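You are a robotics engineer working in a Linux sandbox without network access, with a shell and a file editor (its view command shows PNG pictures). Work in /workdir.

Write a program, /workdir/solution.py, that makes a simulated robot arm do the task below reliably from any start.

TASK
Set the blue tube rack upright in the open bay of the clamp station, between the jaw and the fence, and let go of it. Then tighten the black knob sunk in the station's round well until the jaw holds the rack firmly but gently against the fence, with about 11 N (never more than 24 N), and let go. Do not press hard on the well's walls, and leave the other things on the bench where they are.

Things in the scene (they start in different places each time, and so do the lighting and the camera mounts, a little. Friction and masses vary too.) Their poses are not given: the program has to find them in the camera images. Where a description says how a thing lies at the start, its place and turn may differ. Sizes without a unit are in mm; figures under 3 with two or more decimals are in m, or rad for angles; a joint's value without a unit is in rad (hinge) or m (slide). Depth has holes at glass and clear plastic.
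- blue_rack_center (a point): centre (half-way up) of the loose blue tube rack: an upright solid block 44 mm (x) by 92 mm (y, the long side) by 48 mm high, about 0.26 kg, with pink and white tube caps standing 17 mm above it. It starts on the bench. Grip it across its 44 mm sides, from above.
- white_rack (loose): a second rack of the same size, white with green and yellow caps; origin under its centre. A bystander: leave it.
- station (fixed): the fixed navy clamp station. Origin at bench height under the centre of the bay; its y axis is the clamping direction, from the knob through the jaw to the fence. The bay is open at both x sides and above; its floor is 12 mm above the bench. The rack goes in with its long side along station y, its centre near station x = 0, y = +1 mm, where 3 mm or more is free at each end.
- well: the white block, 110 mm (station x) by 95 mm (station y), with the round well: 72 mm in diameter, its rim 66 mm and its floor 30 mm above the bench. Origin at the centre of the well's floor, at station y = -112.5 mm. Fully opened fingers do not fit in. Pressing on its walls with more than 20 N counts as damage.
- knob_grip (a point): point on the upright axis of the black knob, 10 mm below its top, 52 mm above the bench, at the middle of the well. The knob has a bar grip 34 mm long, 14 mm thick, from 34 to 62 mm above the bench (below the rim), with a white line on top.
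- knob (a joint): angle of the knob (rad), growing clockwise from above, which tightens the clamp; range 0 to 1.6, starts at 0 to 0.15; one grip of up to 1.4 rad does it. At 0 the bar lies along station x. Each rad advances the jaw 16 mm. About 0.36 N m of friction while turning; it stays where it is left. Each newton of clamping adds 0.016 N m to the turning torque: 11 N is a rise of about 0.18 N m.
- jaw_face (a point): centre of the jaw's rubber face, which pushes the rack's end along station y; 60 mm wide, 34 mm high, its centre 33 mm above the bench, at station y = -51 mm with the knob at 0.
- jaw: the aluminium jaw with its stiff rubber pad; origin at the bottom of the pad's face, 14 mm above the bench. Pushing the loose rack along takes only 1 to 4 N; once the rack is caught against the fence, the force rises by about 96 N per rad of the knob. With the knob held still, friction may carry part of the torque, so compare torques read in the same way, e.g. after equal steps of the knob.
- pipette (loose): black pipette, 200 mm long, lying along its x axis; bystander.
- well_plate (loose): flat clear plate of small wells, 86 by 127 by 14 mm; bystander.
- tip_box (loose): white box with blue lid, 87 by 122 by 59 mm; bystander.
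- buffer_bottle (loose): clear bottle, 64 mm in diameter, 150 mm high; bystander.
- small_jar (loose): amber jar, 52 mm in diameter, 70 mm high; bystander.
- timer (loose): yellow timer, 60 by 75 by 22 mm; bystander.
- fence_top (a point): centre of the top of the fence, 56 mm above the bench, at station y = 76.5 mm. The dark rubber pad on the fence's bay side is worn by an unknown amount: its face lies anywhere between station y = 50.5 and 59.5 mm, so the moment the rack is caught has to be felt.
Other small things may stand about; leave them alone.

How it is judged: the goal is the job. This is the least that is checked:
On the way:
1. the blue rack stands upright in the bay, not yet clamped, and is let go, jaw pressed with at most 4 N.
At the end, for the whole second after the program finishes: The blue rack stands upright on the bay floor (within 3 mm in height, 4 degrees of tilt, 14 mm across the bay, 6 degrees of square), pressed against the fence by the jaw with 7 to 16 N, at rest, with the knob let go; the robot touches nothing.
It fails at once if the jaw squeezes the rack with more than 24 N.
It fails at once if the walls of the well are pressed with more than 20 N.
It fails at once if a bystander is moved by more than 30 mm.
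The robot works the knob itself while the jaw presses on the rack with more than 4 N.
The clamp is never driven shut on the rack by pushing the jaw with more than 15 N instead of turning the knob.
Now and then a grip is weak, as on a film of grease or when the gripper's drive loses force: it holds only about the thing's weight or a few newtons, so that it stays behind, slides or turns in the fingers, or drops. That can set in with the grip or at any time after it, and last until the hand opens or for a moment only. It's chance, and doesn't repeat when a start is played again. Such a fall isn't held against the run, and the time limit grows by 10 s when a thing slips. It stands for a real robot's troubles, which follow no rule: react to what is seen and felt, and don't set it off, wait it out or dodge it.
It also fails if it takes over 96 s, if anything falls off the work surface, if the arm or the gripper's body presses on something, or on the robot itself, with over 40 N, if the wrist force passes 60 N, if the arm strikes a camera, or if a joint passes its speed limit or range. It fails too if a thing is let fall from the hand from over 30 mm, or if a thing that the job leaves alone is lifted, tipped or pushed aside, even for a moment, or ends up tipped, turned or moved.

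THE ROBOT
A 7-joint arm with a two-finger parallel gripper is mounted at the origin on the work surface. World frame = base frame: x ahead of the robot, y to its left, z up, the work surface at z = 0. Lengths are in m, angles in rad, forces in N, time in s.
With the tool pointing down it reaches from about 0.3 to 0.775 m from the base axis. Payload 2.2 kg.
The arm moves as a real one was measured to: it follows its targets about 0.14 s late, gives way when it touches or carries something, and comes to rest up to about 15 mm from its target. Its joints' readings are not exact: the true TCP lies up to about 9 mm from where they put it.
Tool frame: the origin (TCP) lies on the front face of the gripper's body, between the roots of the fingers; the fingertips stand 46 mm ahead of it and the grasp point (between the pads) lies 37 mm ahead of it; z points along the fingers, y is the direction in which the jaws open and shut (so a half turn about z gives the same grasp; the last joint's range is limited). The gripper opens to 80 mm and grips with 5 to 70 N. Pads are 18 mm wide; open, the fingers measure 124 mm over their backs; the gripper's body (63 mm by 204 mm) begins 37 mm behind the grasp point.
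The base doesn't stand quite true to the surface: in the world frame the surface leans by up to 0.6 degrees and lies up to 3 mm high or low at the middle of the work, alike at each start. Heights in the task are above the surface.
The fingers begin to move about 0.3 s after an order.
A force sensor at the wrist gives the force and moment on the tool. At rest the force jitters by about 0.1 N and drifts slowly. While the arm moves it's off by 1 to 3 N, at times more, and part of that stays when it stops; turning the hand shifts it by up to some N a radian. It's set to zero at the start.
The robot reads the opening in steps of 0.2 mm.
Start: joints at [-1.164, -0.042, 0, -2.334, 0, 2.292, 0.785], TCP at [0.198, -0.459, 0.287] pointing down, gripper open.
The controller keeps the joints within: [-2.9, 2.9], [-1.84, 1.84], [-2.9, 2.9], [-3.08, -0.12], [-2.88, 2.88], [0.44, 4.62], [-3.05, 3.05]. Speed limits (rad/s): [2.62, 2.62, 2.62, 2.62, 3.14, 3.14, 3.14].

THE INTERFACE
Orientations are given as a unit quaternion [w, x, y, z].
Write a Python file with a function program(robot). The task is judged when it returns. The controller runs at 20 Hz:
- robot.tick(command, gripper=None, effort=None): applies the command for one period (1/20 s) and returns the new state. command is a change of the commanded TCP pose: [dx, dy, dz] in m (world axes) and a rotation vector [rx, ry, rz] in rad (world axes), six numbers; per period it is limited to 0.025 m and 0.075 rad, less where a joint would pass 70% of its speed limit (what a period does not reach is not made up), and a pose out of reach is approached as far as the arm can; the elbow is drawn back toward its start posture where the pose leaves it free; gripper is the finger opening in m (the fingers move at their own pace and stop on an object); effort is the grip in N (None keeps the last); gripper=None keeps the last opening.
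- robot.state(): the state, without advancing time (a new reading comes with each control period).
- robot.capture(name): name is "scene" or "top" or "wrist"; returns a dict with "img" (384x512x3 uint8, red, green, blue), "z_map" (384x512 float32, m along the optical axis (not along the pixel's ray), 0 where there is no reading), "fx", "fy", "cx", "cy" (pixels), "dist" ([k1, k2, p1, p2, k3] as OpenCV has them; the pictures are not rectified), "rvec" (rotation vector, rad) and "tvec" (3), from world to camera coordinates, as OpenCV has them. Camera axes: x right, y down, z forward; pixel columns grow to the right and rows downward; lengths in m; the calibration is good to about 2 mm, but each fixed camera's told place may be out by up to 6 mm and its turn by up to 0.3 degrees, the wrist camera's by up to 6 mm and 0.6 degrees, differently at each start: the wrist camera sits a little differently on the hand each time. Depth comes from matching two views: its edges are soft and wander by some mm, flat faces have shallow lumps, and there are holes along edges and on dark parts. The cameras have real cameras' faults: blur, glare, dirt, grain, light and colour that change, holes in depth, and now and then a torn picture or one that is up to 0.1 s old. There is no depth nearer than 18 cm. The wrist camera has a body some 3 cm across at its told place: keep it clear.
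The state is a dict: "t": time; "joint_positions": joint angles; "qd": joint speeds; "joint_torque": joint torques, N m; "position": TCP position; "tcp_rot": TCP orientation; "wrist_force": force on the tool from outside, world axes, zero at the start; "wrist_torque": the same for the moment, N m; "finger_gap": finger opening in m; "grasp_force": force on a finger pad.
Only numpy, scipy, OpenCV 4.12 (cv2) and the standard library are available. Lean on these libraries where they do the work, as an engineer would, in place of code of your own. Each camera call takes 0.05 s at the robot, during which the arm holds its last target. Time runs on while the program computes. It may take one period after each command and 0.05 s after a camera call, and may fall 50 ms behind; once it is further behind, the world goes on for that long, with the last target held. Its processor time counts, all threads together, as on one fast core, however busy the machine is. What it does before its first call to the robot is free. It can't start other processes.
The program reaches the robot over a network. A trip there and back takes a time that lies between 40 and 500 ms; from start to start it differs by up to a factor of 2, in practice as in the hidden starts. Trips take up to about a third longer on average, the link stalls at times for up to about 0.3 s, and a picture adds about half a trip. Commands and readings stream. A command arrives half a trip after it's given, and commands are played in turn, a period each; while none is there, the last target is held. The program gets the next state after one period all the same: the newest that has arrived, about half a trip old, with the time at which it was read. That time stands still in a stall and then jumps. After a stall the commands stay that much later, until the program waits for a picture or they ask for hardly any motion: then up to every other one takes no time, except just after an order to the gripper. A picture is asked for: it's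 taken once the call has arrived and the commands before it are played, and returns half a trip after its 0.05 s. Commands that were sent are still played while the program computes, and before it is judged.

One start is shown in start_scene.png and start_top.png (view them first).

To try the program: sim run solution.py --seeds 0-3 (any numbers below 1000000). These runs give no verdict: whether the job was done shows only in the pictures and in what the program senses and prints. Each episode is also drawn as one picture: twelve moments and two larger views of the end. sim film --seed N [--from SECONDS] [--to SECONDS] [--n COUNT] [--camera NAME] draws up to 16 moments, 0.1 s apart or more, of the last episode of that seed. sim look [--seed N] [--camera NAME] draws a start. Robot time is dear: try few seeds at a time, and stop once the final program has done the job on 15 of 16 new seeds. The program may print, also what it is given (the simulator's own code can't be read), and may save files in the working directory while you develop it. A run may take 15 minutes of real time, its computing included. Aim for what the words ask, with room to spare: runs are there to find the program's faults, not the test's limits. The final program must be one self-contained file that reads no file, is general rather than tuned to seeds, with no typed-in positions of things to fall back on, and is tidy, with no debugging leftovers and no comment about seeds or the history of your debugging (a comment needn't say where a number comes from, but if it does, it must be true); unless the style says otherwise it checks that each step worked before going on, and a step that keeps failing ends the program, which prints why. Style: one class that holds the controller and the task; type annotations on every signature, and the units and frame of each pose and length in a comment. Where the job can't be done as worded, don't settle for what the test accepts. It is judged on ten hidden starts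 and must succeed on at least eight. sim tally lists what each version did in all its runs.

View /workdir/start_scene.png

View /workdir/start_top.png

```bash
cd /workdir; ls -la; sim --help; sim run --help; sim look --help; sim film --help; python3 -V; nproc
```

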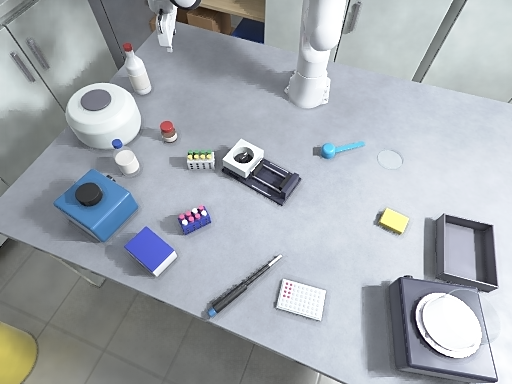

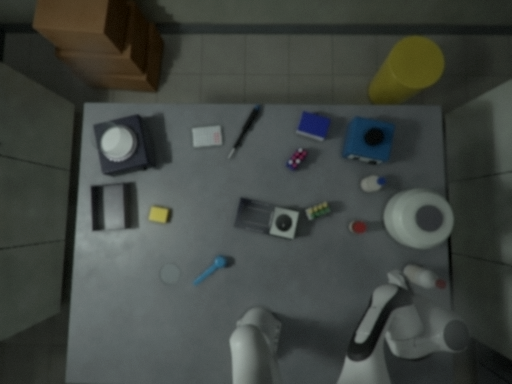

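```text
total 480
drwxr-xr-x  3 agent agent   4096 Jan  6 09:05 .
drwxr-xr-x 23 root  root    4096 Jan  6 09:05 ..
drwxr-xr-x  2 agent agent   4096 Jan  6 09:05 pics
-rw-r--r--  1 agent agent 244050 Jan  1  1970 start_scene.png
-rw-r--r--  1 agent agent 229755 Jan  1  1970 start_top.png
usage: sim [-h] {run,look,film,tally} ...

positional arguments:
  {run,look,film,tally}

options:
  -h, --help            show this help message and exit
usage: sim run [-h] [--seeds SEEDS] [--film] program

positional arguments:
  program

options:
  -h, --help     show this help message and exit
  --seeds SEEDS
  --film
usage: sim look [-h] [--seed SEED] [--camera CAMERA]

options:
  -h, --help       show this help message and exit
  --seed SEED
  --camera CAMERA
usage: sim film [-h] [--seed SEED] [--from START] [--to STOP] [--n N]
                [--camera CAMERA]

options:
  -h, --help       show this help message and exit
  --seed SEED
  --from START
  --to STOP
  --n N
  --camera CAMERA
Python 3.13.15
4
```

```bash
cd /workdir; for s in 1 2 3 4 5 6; do sim look --seed $s --camera scene; done; sim look --seed 1 --camera wrist; ls pics; sim tally; python3 -c "import matplotlib; print('mpl')"; python3 -c "import PIL; print('pil')"; pip list 2>/dev/null
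```

```text
picture: /workdir/pics/look_1.png
picture: /workdir/pics/look_2.png
picture: /workdir/pics/look_3.png
picture: /workdir/pics/look_4.png
picture: /workdir/pics/look_5.png
picture: /workdir/pics/look_6.png
picture: /workdir/pics/look_7.png
look_1.png
look_2.png
look_3.png
look_4.png
look_5.png
look_6.png
look_7.png
no runs yet
pil
Traceback (most recent call last):
  File "<string>", line 1, in <module>
    import matplotlib; print('mpl')
    ^^^^^^^^^^^^^^^^^
ModuleNotFoundError: No module named 'matplotlib'
```

```bash
cd /workdir; python3 -c "
import cv2,numpy as np
im=[cv2.imread(f'pics/look_{i}.png') for i in range(1,8)]
print([i.shape for i in im])
cv2.imwrite('m.png',np.vstack([np.hstack(im[:3]),np.hstack(im[3:6])]))"
```

View /workdir/m.png

View /workdir/pics/look_7.png

```text
[(384, 512, 3), (384, 512, 3), (384, 512, 3), (384, 512, 3), (384, 512, 3), (384, 512, 3), (384, 512, 3)]
```

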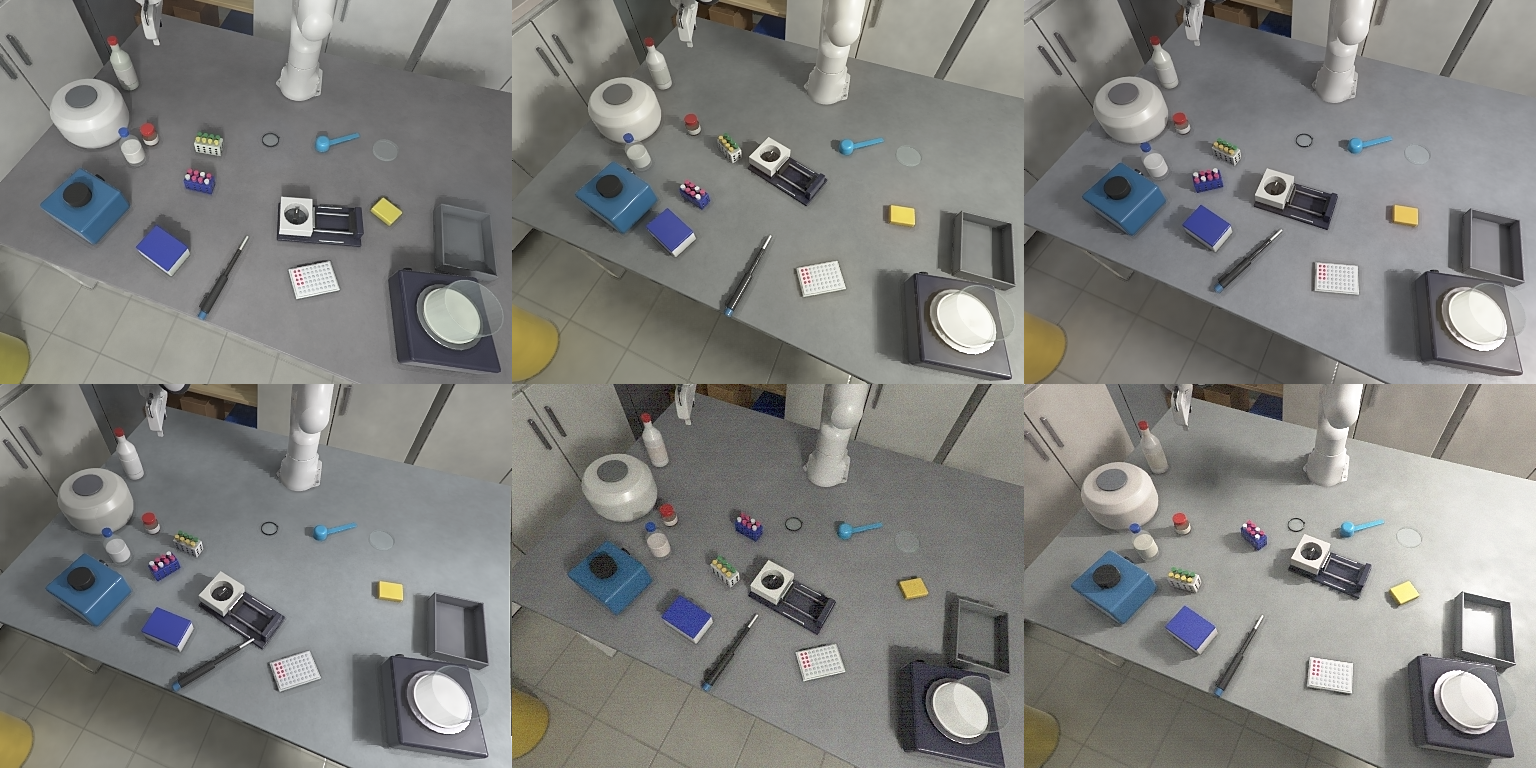

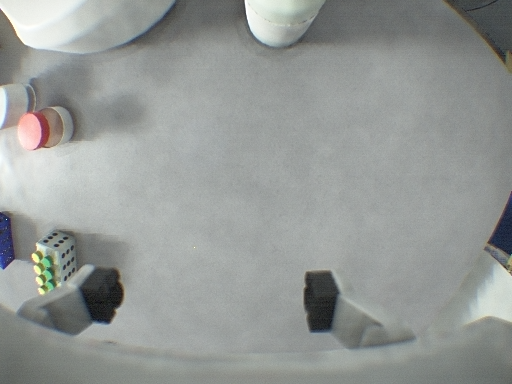

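```bash
cd /workdir; mkdir -p dev data; cat > dev/probe1.py <<'E'
import numpy as np, pickle, time
from scipy.spatial.transform import Rotation as Ro
def program(robot):
    log=[];caps=[]
    s=robot.state(); print(s)
    def q2R(q): return Ro.from_quat([q[1],q[2],q[3],q[0]])
    cp=np.array(s['position'],float); cR=q2R(s['tcp_rot'])
    def tick(c,**k):
        s=robot.tick(c,**k); log.append((dict(s),cp.copy(),cR.as_rotvec())); return s
    def cap(n):
        c=robot.capture(n); caps.append((n,c,dict(robot.state())))
    def move(p,R,T):
        nonlocal cp,cR
        n=int(T*20); p0=cp.copy(); rv=(R*cR.inv()).as_rotvec(); u0=0
        for i in range(1,n+1):
            x=i/n; u=x*x*x*(10-15*x+6*x*x)
            d=(np.array(p)-p0)*(u-u0); r=rv*(u-u0); u0=u
            cp=cp+d; cR=Ro.from_rotvec(r)*cR
            tick(np.r_[d,r])
    def wait(T,**k):
        for i in range(int(T*20)): tick(np.zeros(6),**k)
    for n in ['scene','top','wrist','scene','top']: cap(n)
    def down(y): return Ro.from_euler('z',y)*Ro.from_euler('x',np.pi)
    for p,y,T in [([.45,-.2,.30],0,2.5),([.48,0,.30],0,1.5),([.48,0,.22],0,1),([.48,0,.22],1.2,2),([.48,0,.22],-1.2,3),([.45,-.2,.22],0,2.5)]:
        move(p,down(y),T); wait(1.0); cap('wrist'); s=robot.state(); print(s['t'],np.round(s['position']-cp,4),np.round((q2R(s['tcp_rot'])*cR.inv()).as_rotvec(),4),np.round(s['wrist_force'],2),np.round(s['wrist_torque'],3),np.round(s['joint_positions'],2))
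    for g in [0.04,0.0]:
        wait(1.5,gripper=g); cap('wrist')
    pickle.dump((log,caps),open(f'/workdir/data/p1_{time.time_ns()%10**9}.pkl','wb'))
E
time sim run dev/probe1.py --seeds 0-1; ls data pics
```

```text
seed 0: ran (25.15 s)
  peaks (forces smoothed over 0.04 s; joint_speed as a share of its limit): {'wrist_N': 0.97, 'joint_speed': 0.47}
  printed:
    {'t': 0.0, 'joint_positions': array([-1.16410219e+00, -4.07630011e-02,  1.05042127e-04, -2.33397076e+00,
            4.93360788e-08,  2.29224859e+00,  7.85403980e-01]), 'qd': array([-7.33270042e-04, -1.13119292e-03, -7.03729308e-04, -1.08495406e-03,
            9.30219168e-06,  1.45992351e-03,  3.03629255e-04]), 'joint_torque': array([  0.11109362, -26.54860365,   0.085959  ,  21.05126492,
             0.47959518,   2.35840703,  -0.07044467]), 'position': array([ 0.19784301, -0.45921315,  0.28700866]), 'tcp_rot': array([-2.61850692e-04,  8.35363667e-01, -5.49697474e-01, -4.01795034e-04]), 'wrist_force': array([0., 0., 0.]), 'wrist_torque': array([-0.00388701, -0.00251426, -0.00584667]), 'grasp_force': 0.0, 'finger_gap': 0.080605}
    4.4833 [-0.0037  0.0018 -0.0021] [-0.009  -0.0084 -0.01  ] [-5.59 -2.15 -0.23] [-0.071  0.232  0.056] [-0.59 -0.1   0.18 -2.37  0.02  2.29  0.37]
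    7.1583 [ 0.0042 -0.0022 -0.0066] [-0.0009  0.0037  0.0182] [-5.61 -2.18  0.12] [-0.099  0.231  0.054] [-0.21 -0.1   0.2  -2.38  0.02  2.28  0.74]
    9.3583 [-0.0008 -0.0004 -0.0023] [0.0176 0.013  0.0086] [-5.65 -2.25  0.12] [-0.125  0.205  0.05 ] [-0.11  0.04  0.11 -2.45  0.02  2.47  0.76]
    12.5667 [-0.0006  0.001  -0.0022] [ 0.0127  0.0125 -0.0181] [-5.42 -8.25 -0.15] [-0.345  0.227  0.092] [-0.06  0.04  0.06 -2.45  0.02  2.47 -0.41]
    16.775 [-0.0006 -0.0006 -0.0023] [0.011  0.0123 0.0116] [0.22 0.12 0.17] [-0.025 -0.023  0.013] [-0.01  0.04  0.01 -2.45  0.02  2.47  1.96]
    20.4583 [-0.0041  0.0044 -0.0003] [ 0.0063  0.0001 -0.013 ] [-5.39 -2.08  0.11] [-0.085  0.225  0.051] [-0.31  0.05 -0.1  -2.43  0.02  2.48  0.37]
seed 1: ran (25.42 s, 0.05 s of it while the program computed)
  peaks (forces smoothed over 0.04 s; joint_speed as a share of its limit): {'wrist_N': 0.96, 'joint_speed': 0.47}
  printed:
    {'t': 0.0, 'joint_positions': array([-1.16409959e+00, -4.07606135e-02,  1.01408860e-04, -2.33397335e+00,
            7.85290201e-07,  2.29225548e+00,  7.85398831e-01]), 'qd': array([-6.35603497e-04, -8.83154866e-04,  5.70520458e-04, -5.07163566e-04,
            9.31398120e-05,  9.52957892e-04,  4.94975818e-04]), 'joint_torque': array([  0.11173551, -26.54382738,   0.08825513,  21.05695054,
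             0.48384982,   2.36024146,  -0.07051946]), 'position': array([ 0.19784264, -0.45921345,  0.28700696]), 'tcp_rot': array([-2.61619565e-04,  8.35364668e-01, -5.49695955e-01, -4.00803784e-04]), 'wrist_force': array([0., 0., 0.]), 'wrist_torque': array([ 0.00576956, -0.01320048,  0.0039055 ]), 'grasp_force': 0.0, 'finger_gap': 0.080605}
    4.6167 [-0.0037  0.0018 -0.0021] [-0.0089 -0.0084 -0.01  ] [ 1.32  3.79 -0.09] [0.033 0.058 0.072] [-0.59 -0.1   0.17 -2.37  0.02  2.29  0.37]
    7.3167 [ 0.0042 -0.0022 -0.0066] [-0.0008  0.0037  0.0182] [1.41 3.7  0.18] [0.005 0.043 0.057] [-0.21 -0.1   0.2  -2.38  0.02  2.28  0.74]
    9.5167 [-0.0009 -0.0004 -0.0024] [0.0176 0.0131 0.0086] [1.36 3.84 0.17] [-0.027  0.013  0.075] [-0.11  0.04  0.11 -2.45  0.02  2.47  0.76]
    12.7167 [-0.0007  0.001  -0.0024] [ 0.0127  0.0126 -0.0181] [-1.68  6.45  0.06] [-0.023  0.063  0.096] [-0.06  0.04  0.06 -2.45  0.02  2.47 -0.41]
    16.9167 [-0.0007 -0.0006 -0.0025] [0.011  0.0124 0.0116] [-0.12 -0.13 -0.03] [-0.048 -0.007  0.   ] [-0.01  0.04  0.01 -2.45  0.02  2.47  1.96]
    20.6167 [-0.0041  0.0044 -0.0003] [ 0.0062  0.     -0.013 ] [ 1.27  3.63 -0.04] [0.007 0.037 0.066] [-0.31  0.05 -0.1  -2.43  0.02  2.48  0.37]
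seed 0 drawn, picture: /workdir/pics/film_2_0.png
seed 1 drawn, picture: /workdir/pics/film_2_1.png
2 run
data:
p1_155309774.pkl
p1_183844686.pkl

pics:
film_2_0.png
film_2_1.png
look_1.png
look_2.png
look_3.png
look_4.png
look_5.png
look_6.png
look_7.png

real	0m25.162s
user	0m0.028s
sys	0m0.008s
```

```bash
cd /workdir; cat > dev/v1.py <<'E'
import pickle,glob,numpy as np,cv2,sys,os
from scipy.spatial.transform import Rotation as Ro
np.set_printoptions(precision=4,suppress=True,linewidth=170)
for k,f in enumerate(sorted(glob.glob('data/p1*'),key=os.path.getmtime)):
    log,caps=pickle.load(open(f,'rb'))
    ims=[]
    for n,c,s in caps:
        R=Ro.from_rotvec(np.ravel(c['rvec'])).as_matrix(); C=-R.T@np.ravel(c['tvec'])
        q=s['tcp_rot'];T=Ro.from_quat([q[1],q[2],q[3],q[0]]).as_matrix()
        print(n,list(c.keys()) if not ims else '',np.array([c['fx'],c['fy'],c['cx'],c['cy']]),np.ravel(c['dist']),C, T.T@(C-s['position']) if n=='wrist' else '', Ro.from_matrix(T.T@R.T).as_euler('xyz',degrees=True) if n=='wrist' else '')
        v,u=np.mgrid[:384,:512]; xy=cv2.undistortPoints(np.stack([u,v],-1).reshape(-1,1,2).astype(np.float32),np.array([[c['fx'],0,c['cx']],[0,c['fy'],c['cy']],[0,0,1]]),np.array(c['dist'])).reshape(384,512,2)
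        z=c['z_map'];P=np.dstack([xy*z[...,None],z])@R+C
        h=cv2.applyColorMap(np.clip((P[...,2]+.015)/.1*255,0,255).astype(np.uint8),cv2.COLORMAP_TURBO);h[z==0]=0
        ims.append(np.hstack([c['img'][...,::-1],h]))
    cv2.imwrite(f'a{k}.png',np.vstack([np.hstack([ims[0],ims[1]]),np.hstack([ims[5],ims[6]]),np.hstack([ims[7],ims[8]]),np.hstack([ims[11],ims[12]])]))
E
python3 dev/v1.py
```

View /workdir/a0.png

View /workdir/a1.png

```text
scene ['img', 'z_map', 'fx', 'fy', 'cx', 'cy', 'dist', 'rvec', 'tvec'] [330.72 330.72 251.74 197.9 ] [0.05 0.   0.   0.   0.  ] [1.0614 0.1783 0.9456]  
top  [277.5893 277.5893 257.548  188.236 ] [0. 0. 0. 0. 0.] [ 0.4397 -0.0052  1.2208]  
wrist  [270.28  270.896 255.5   191.5  ] [-0.1912  0.02    0.      0.      0.    ] [ 0.2114 -0.5318  0.3322] [ 0.072   0.0163 -0.0453] [-19.0837   0.0002  90.0497]
scene  [330.72 330.72 251.74 197.9 ] [0.05 0.   0.   0.   0.  ] [1.0614 0.1783 0.9456]  
top  [277.5893 277.5893 257.548  188.236 ] [0. 0. 0. 0. 0.] [ 0.4397 -0.0052  1.2208]  
wrist  [270.28  270.896 255.5   191.5  ] [-0.1912  0.02    0.      0.      0.    ] [ 0.5177 -0.2148  0.3439] [ 0.072   0.0163 -0.0453] [-19.0963   0.0265  90.0531]
wrist  [270.28  270.896 255.5   191.5  ] [-0.1912  0.02    0.      0.      0.    ] [ 0.5567 -0.0171  0.3384] [ 0.072   0.0163 -0.0452] [-19.0913   0.0327  90.0372]
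wrist  [270.28  270.896 255.5   191.5  ] [-0.1912  0.02    0.      0.      0.    ] [ 0.5519 -0.0168  0.2616] [ 0.072   0.0163 -0.0453] [-19.0836  -0.0063  90.0519]
wrist  [270.28  270.896 255.5   191.5  ] [-0.1912  0.02    0.      0.      0.    ] [0.5222 0.0608 0.2631] [ 0.072   0.0163 -0.0453] [-19.0811  -0.0011  90.0512]
wrist  [270.28  270.896 255.5   191.5  ] [-0.1912  0.02    0.      0.      0.    ] [ 0.4916 -0.074   0.2619] [ 0.072   0.0163 -0.0453] [-19.0834  -0.0003  90.0493]
wrist  [270.28  270.896 255.5   191.5  ] [-0.1912  0.02    0.      0.      0.    ] [ 0.5177 -0.2131  0.2649] [ 0.072   0.0163 -0.0453] [-19.0862   0.0073  90.0483]
wrist  [270.28  270.896 255.5   191.5  ] [-0.1912  0.02    0.      0.      0.    ] [ 0.5177 -0.2131  0.2648] [ 0.072   0.0163 -0.0453] [-19.0855   0.0044  90.0486]
wrist  [270.28  270.896 255.5   191.5  ] [-0.1912  0.02    0.      0.      0.    ] [ 0.5177 -0.2131  0.2648] [ 0.072   0.0163 -0.0453] [-19.0843   0.0028  90.049 ]
scene ['img', 'z_map', 'fx', 'fy', 'cx', 'cy', 'dist', 'rvec', 'tvec'] [330.72 330.72 251.74 197.9 ] [0.05 0.   0.   0.   0.  ] [1.0589 0.1995 0.9841]  
top  [277.5893 277.5893 257.548  188.236 ] [0. 0. 0. 0. 0.] [ 0.4571 -0.0156  1.1996]  
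wrist  [270.28  270.896 255.5   191.5  ] [-0.1912  0.02    0.      0.      0.    ] [ 0.2114 -0.5318  0.3323] [ 0.072   0.0163 -0.0453] [-19.0836  -0.      90.0497]
scene  [330.72 330.72 251.74 197.9 ] [0.05 0.   0.   0.   0.  ] [1.0589 0.1995 0.9841]  
top  [277.5893 277.5893 257.548  188.236 ] [0. 0. 0. 0. 0.] [ 0.4571 -0.0156  1.1996]  
wrist  [270.28  270.896 255.5   191.5  ] [-0.1912  0.02    0.      0.      0.    ] [ 0.5177 -0.2148  0.3439] [ 0.072   0.0163 -0.0453] [-19.1046   0.0424  90.0526]
wrist  [270.28  270.896 255.5   191.5  ] [-0.1912  0.02    0.      0.      0.    ] [ 0.5567 -0.0171  0.3384] [ 0.072   0.0163 -0.0453] [-19.0903   0.0299  90.038 ]
wrist  [270.28  270.896 255.5   191.5  ] [-0.1912  0.02    0.      0.      0.    ] [ 0.552  -0.0168  0.2618] [ 0.072   0.0163 -0.0453] [-19.0832  -0.0118  90.0533]
wrist  [270.28  270.896 255.5   191.5  ] [-0.1912  0.02    0.      0.      0.    ] [0.5223 0.0608 0.2633] [ 0.072   0.0163 -0.0453] [-19.0809  -0.0007  90.0512]
wrist  [270.28  270.896 255.5   191.5  ] [-0.1912  0.02    0.      0.      0.    ] [ 0.4917 -0.0739  0.2621] [ 0.072   0.0163 -0.0453] [-19.0838   0.0002  90.0499]
wrist  [270.28  270.896 255.5   191.5  ] [-0.1912  0.02    0.      0.      0.    ] [ 0.5177 -0.2131  0.2649] [ 0.072   0.0163 -0.0453] [-19.0861   0.0077  90.0482]
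wrist  [270.28  270.896 255.5   191.5  ] [-0.1912  0.02    0.      0.      0.    ] [ 0.5177 -0.2131  0.2648] [ 0.072   0.0163 -0.0453] [-19.0849   0.0043  90.0487]
wrist  [270.28  270.896 255.5   191.5  ] [-0.1912  0.02    0.      0.      0.    ] [ 0.5177 -0.2131  0.2648] [ 0.072   0.0163 -0.0453] [-19.0846   0.0021  90.0494]
```

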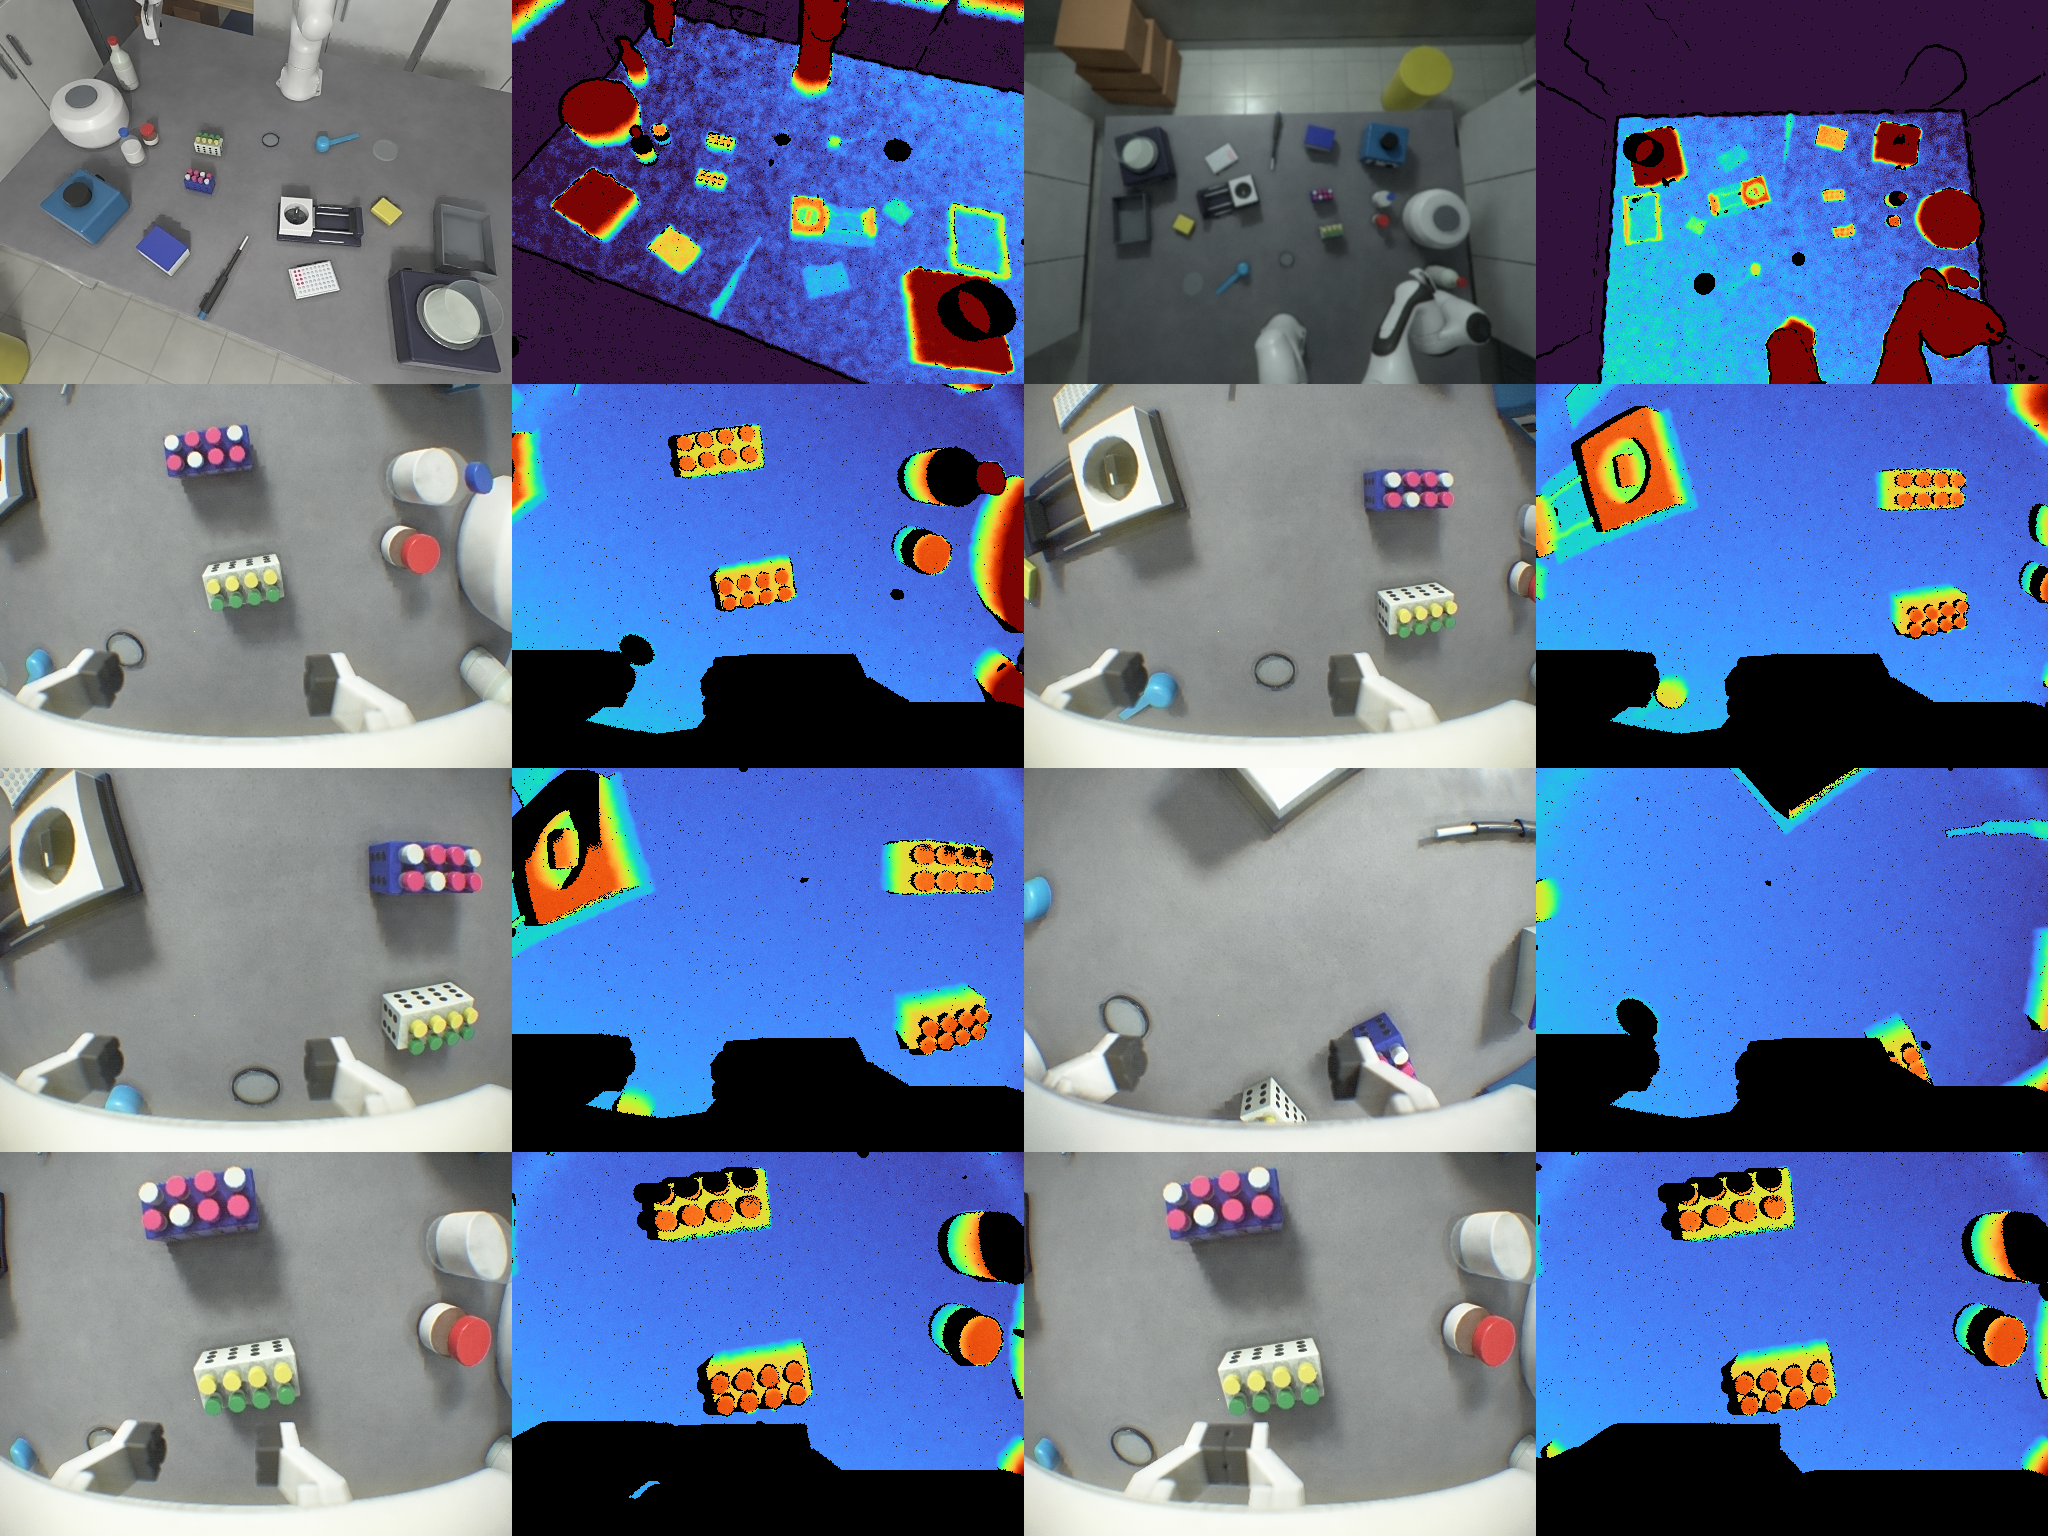

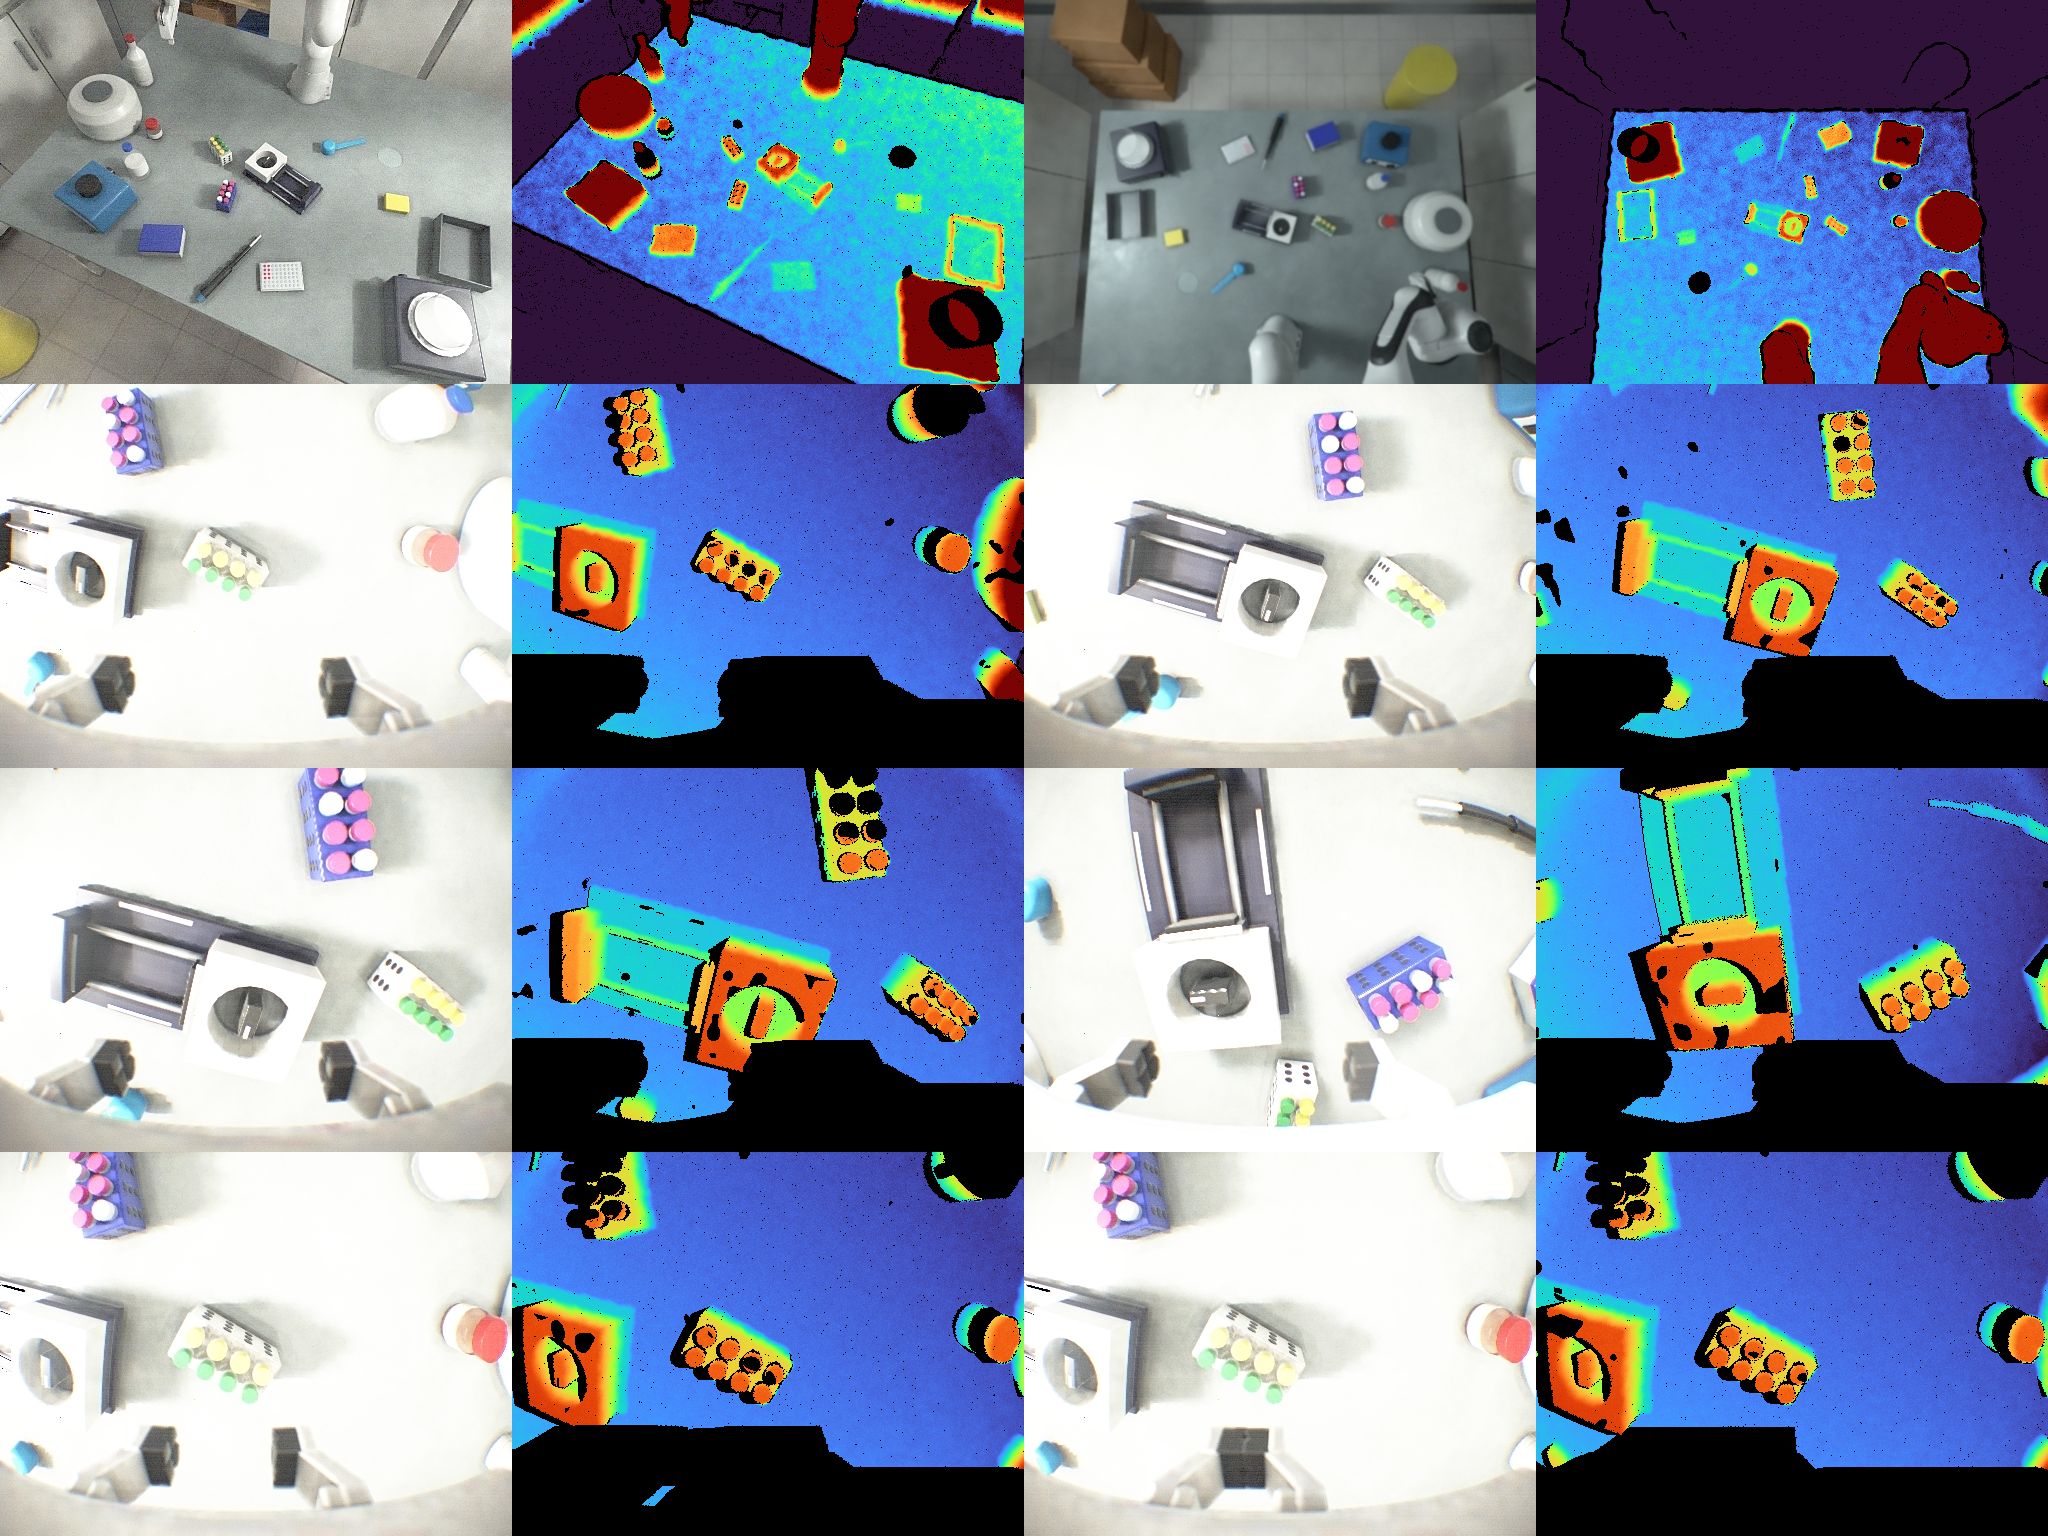

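```bash
cd /workdir; cat > dev/plot.py <<'E'
import numpy as np,cv2
COL=[(0,0,220),(0,150,0),(220,0,0),(0,160,220),(160,0,160),(160,160,0),(0,0,0)]
def plot(series,title='',W=1500,H=250,pts=False,ylim=None):
    im=np.full((H,W,3),255,np.uint8)
    xs=np.concatenate([np.asarray(x,float) for x,y in series]);ys=np.concatenate([np.asarray(y,float) for x,y in series])
    x0,x1,y0,y1=xs.min(),xs.max(),np.nanmin(ys),np.nanmax(ys)
    if ylim:y0,y1=ylim
    y1+=1e-9;x1+=1e-9
    fx=lambda x:60+(np.asarray(x)-x0)/(x1-x0)*(W-70);fy=lambda y:H-20-(np.asarray(y)-y0)/(y1-y0)*(H-35)
    def ticks(a,b,n):
        s=10**np.floor(np.log10((b-a)/n));s*=min([k for k in(1,2,5,10) if (b-a)/(s*k)<=n]);return np.arange(np.ceil(a/s)*s,b,s)
    for t in ticks(x0,x1,25):cv2.line(im,(int(fx(t)),0),(int(fx(t)),H-20),(230,)*3);cv2.putText(im,f'{round(t,5):g}',(int(fx(t))-10,H-5),0,.4,(0,0,0))
    for t in ticks(y0,y1,10):cv2.line(im,(60,int(fy(t))),(W,int(fy(t))),(230,)*3);cv2.putText(im,f'{round(t,5):g}',(2,int(fy(t))+4),0,.4,(0,0,0))
    for i,(x,y) in enumerate(series):
        p=np.stack([fx(x),np.clip(fy(y),-5,H+5)],1).astype(np.int32)
        if pts:
            for q in p:cv2.circle(im,tuple(map(int,q)),1,COL[i%7],-1)
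        else:cv2.polylines(im,[p],False,COL[i%7],1,cv2.LINE_AA)
    cv2.putText(im,title,(70,12),0,.5,(0,0,0));return im
E
cat > dev/v2.py <<'E'
import pickle,glob,numpy as np,cv2,sys,os
sys.path.insert(0,'dev');from plot import plot
from scipy.spatial.transform import Rotation as Ro
f=sorted(glob.glob('data/p1*'),key=os.path.getmtime)[1]
log,caps=pickle.load(open(f,'rb'))
t=np.array([l[0]['t'] for l in log]);g=lambda k:np.array([l[0][k] for l in log]);n=np.arange(len(t))*.05
cp=np.array([l[1] for l in log])
print(np.round(np.diff(t)[:120],3))
P=g('position')
cv2.imwrite('a.png',np.vstack([plot([(n,P[:,i]-P[-1,i]) for i in range(3)]+[(n,cp[:,i]-P[-1,i]) for i in range(3)],'pos'),plot([(n,t-n)],'t-n'),plot([(n,g('wrist_force')[:,i]) for i in range(3)],'F'),plot([(n,g('wrist_torque')[:,i]) for i in range(3)],'M'),plot([(n,g('qd')[:,i]) for i in range(7)],'qd',ylim=(-.3,.3)),plot([(n,g('finger_gap'))],'gap',H=120)]))
out=[]
for k in (6,7,8):
    nme,c,s=caps[k]
    R=Ro.from_rotvec(np.ravel(c['rvec'])).as_matrix(); C=-R.T@np.ravel(c['tvec'])
    v,u=np.mgrid[:384,:512]; xy=cv2.undistortPoints(np.stack([u,v],-1).reshape(-1,1,2).astype(np.float32),np.array([[c['fx'],0,c['cx']],[0,c['fy'],c['cy']],[0,0,1]]),np.array(c['dist'])).reshape(384,512,2)
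    z=c['z_map'];P=(np.dstack([xy*z[...,None],z])@R+C)[z>0];col=c['img'][z>0][:,::-1]
    o=np.argsort(P[:,2]);P=P[o];col=col[o]
    im=np.zeros((600,660,3),np.uint8);im2=im.copy()
    h=cv2.applyColorMap(np.clip((P[:,2]+.015)/.1*255,0,255).astype(np.uint8),cv2.COLORMAP_TURBO)[:,0]
    r=((0.66-P[:,0])*2000).astype(int);cc=((0.17-P[:,1])*2000).astype(int);ok=(r>=0)&(r<599)&(cc>=0)&(cc<659)
    for a in(0,1):
      for b in(0,1):im[r[ok]+a,cc[ok]+b]=h[ok];im2[r[ok]+a,cc[ok]+b]=col[ok]
    out.append(np.vstack([im,im2]))
cv2.imwrite('b.png',np.hstack(out))
E
python3 dev/v2.py
```

View /workdir/a.png

View /workdir/b.png

```text
[0.05  0.042 0.058 0.05  0.05  0.042 0.058 0.042 0.05  0.05  0.05  0.058
 0.05  0.05  0.042 0.05  0.058 0.05  0.05  0.042 0.058 0.042 0.05  0.05
 0.058 0.042 0.05  0.05  0.058 0.042 0.058 0.05  0.042 0.05  0.05  0.05
 0.058 0.05  0.042 0.05  0.05  0.05  0.05  0.05  0.05  0.05  0.058 0.05
 0.05  0.042 0.05  0.058 0.042 0.05  0.05  0.058 0.042 0.05  0.05  0.05
 0.042 0.058 0.058 0.05  0.05  0.05  0.05  0.042 0.05  0.225 0.05  0.05
 0.05  0.05  0.05  0.042 0.058 0.058 0.05  0.05  0.05  0.042 0.05  0.05
 0.058 0.05  0.042 0.05  0.05  0.05  0.05  0.058 0.042 0.05  0.058 0.05
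 0.05  0.042 0.05  0.058 0.042 0.05  0.042 0.058 0.058 0.042 0.05  0.05
 0.042 0.058 0.058 0.042 0.05  0.05  0.05  0.05  0.058 0.05  0.05  0.233]
```

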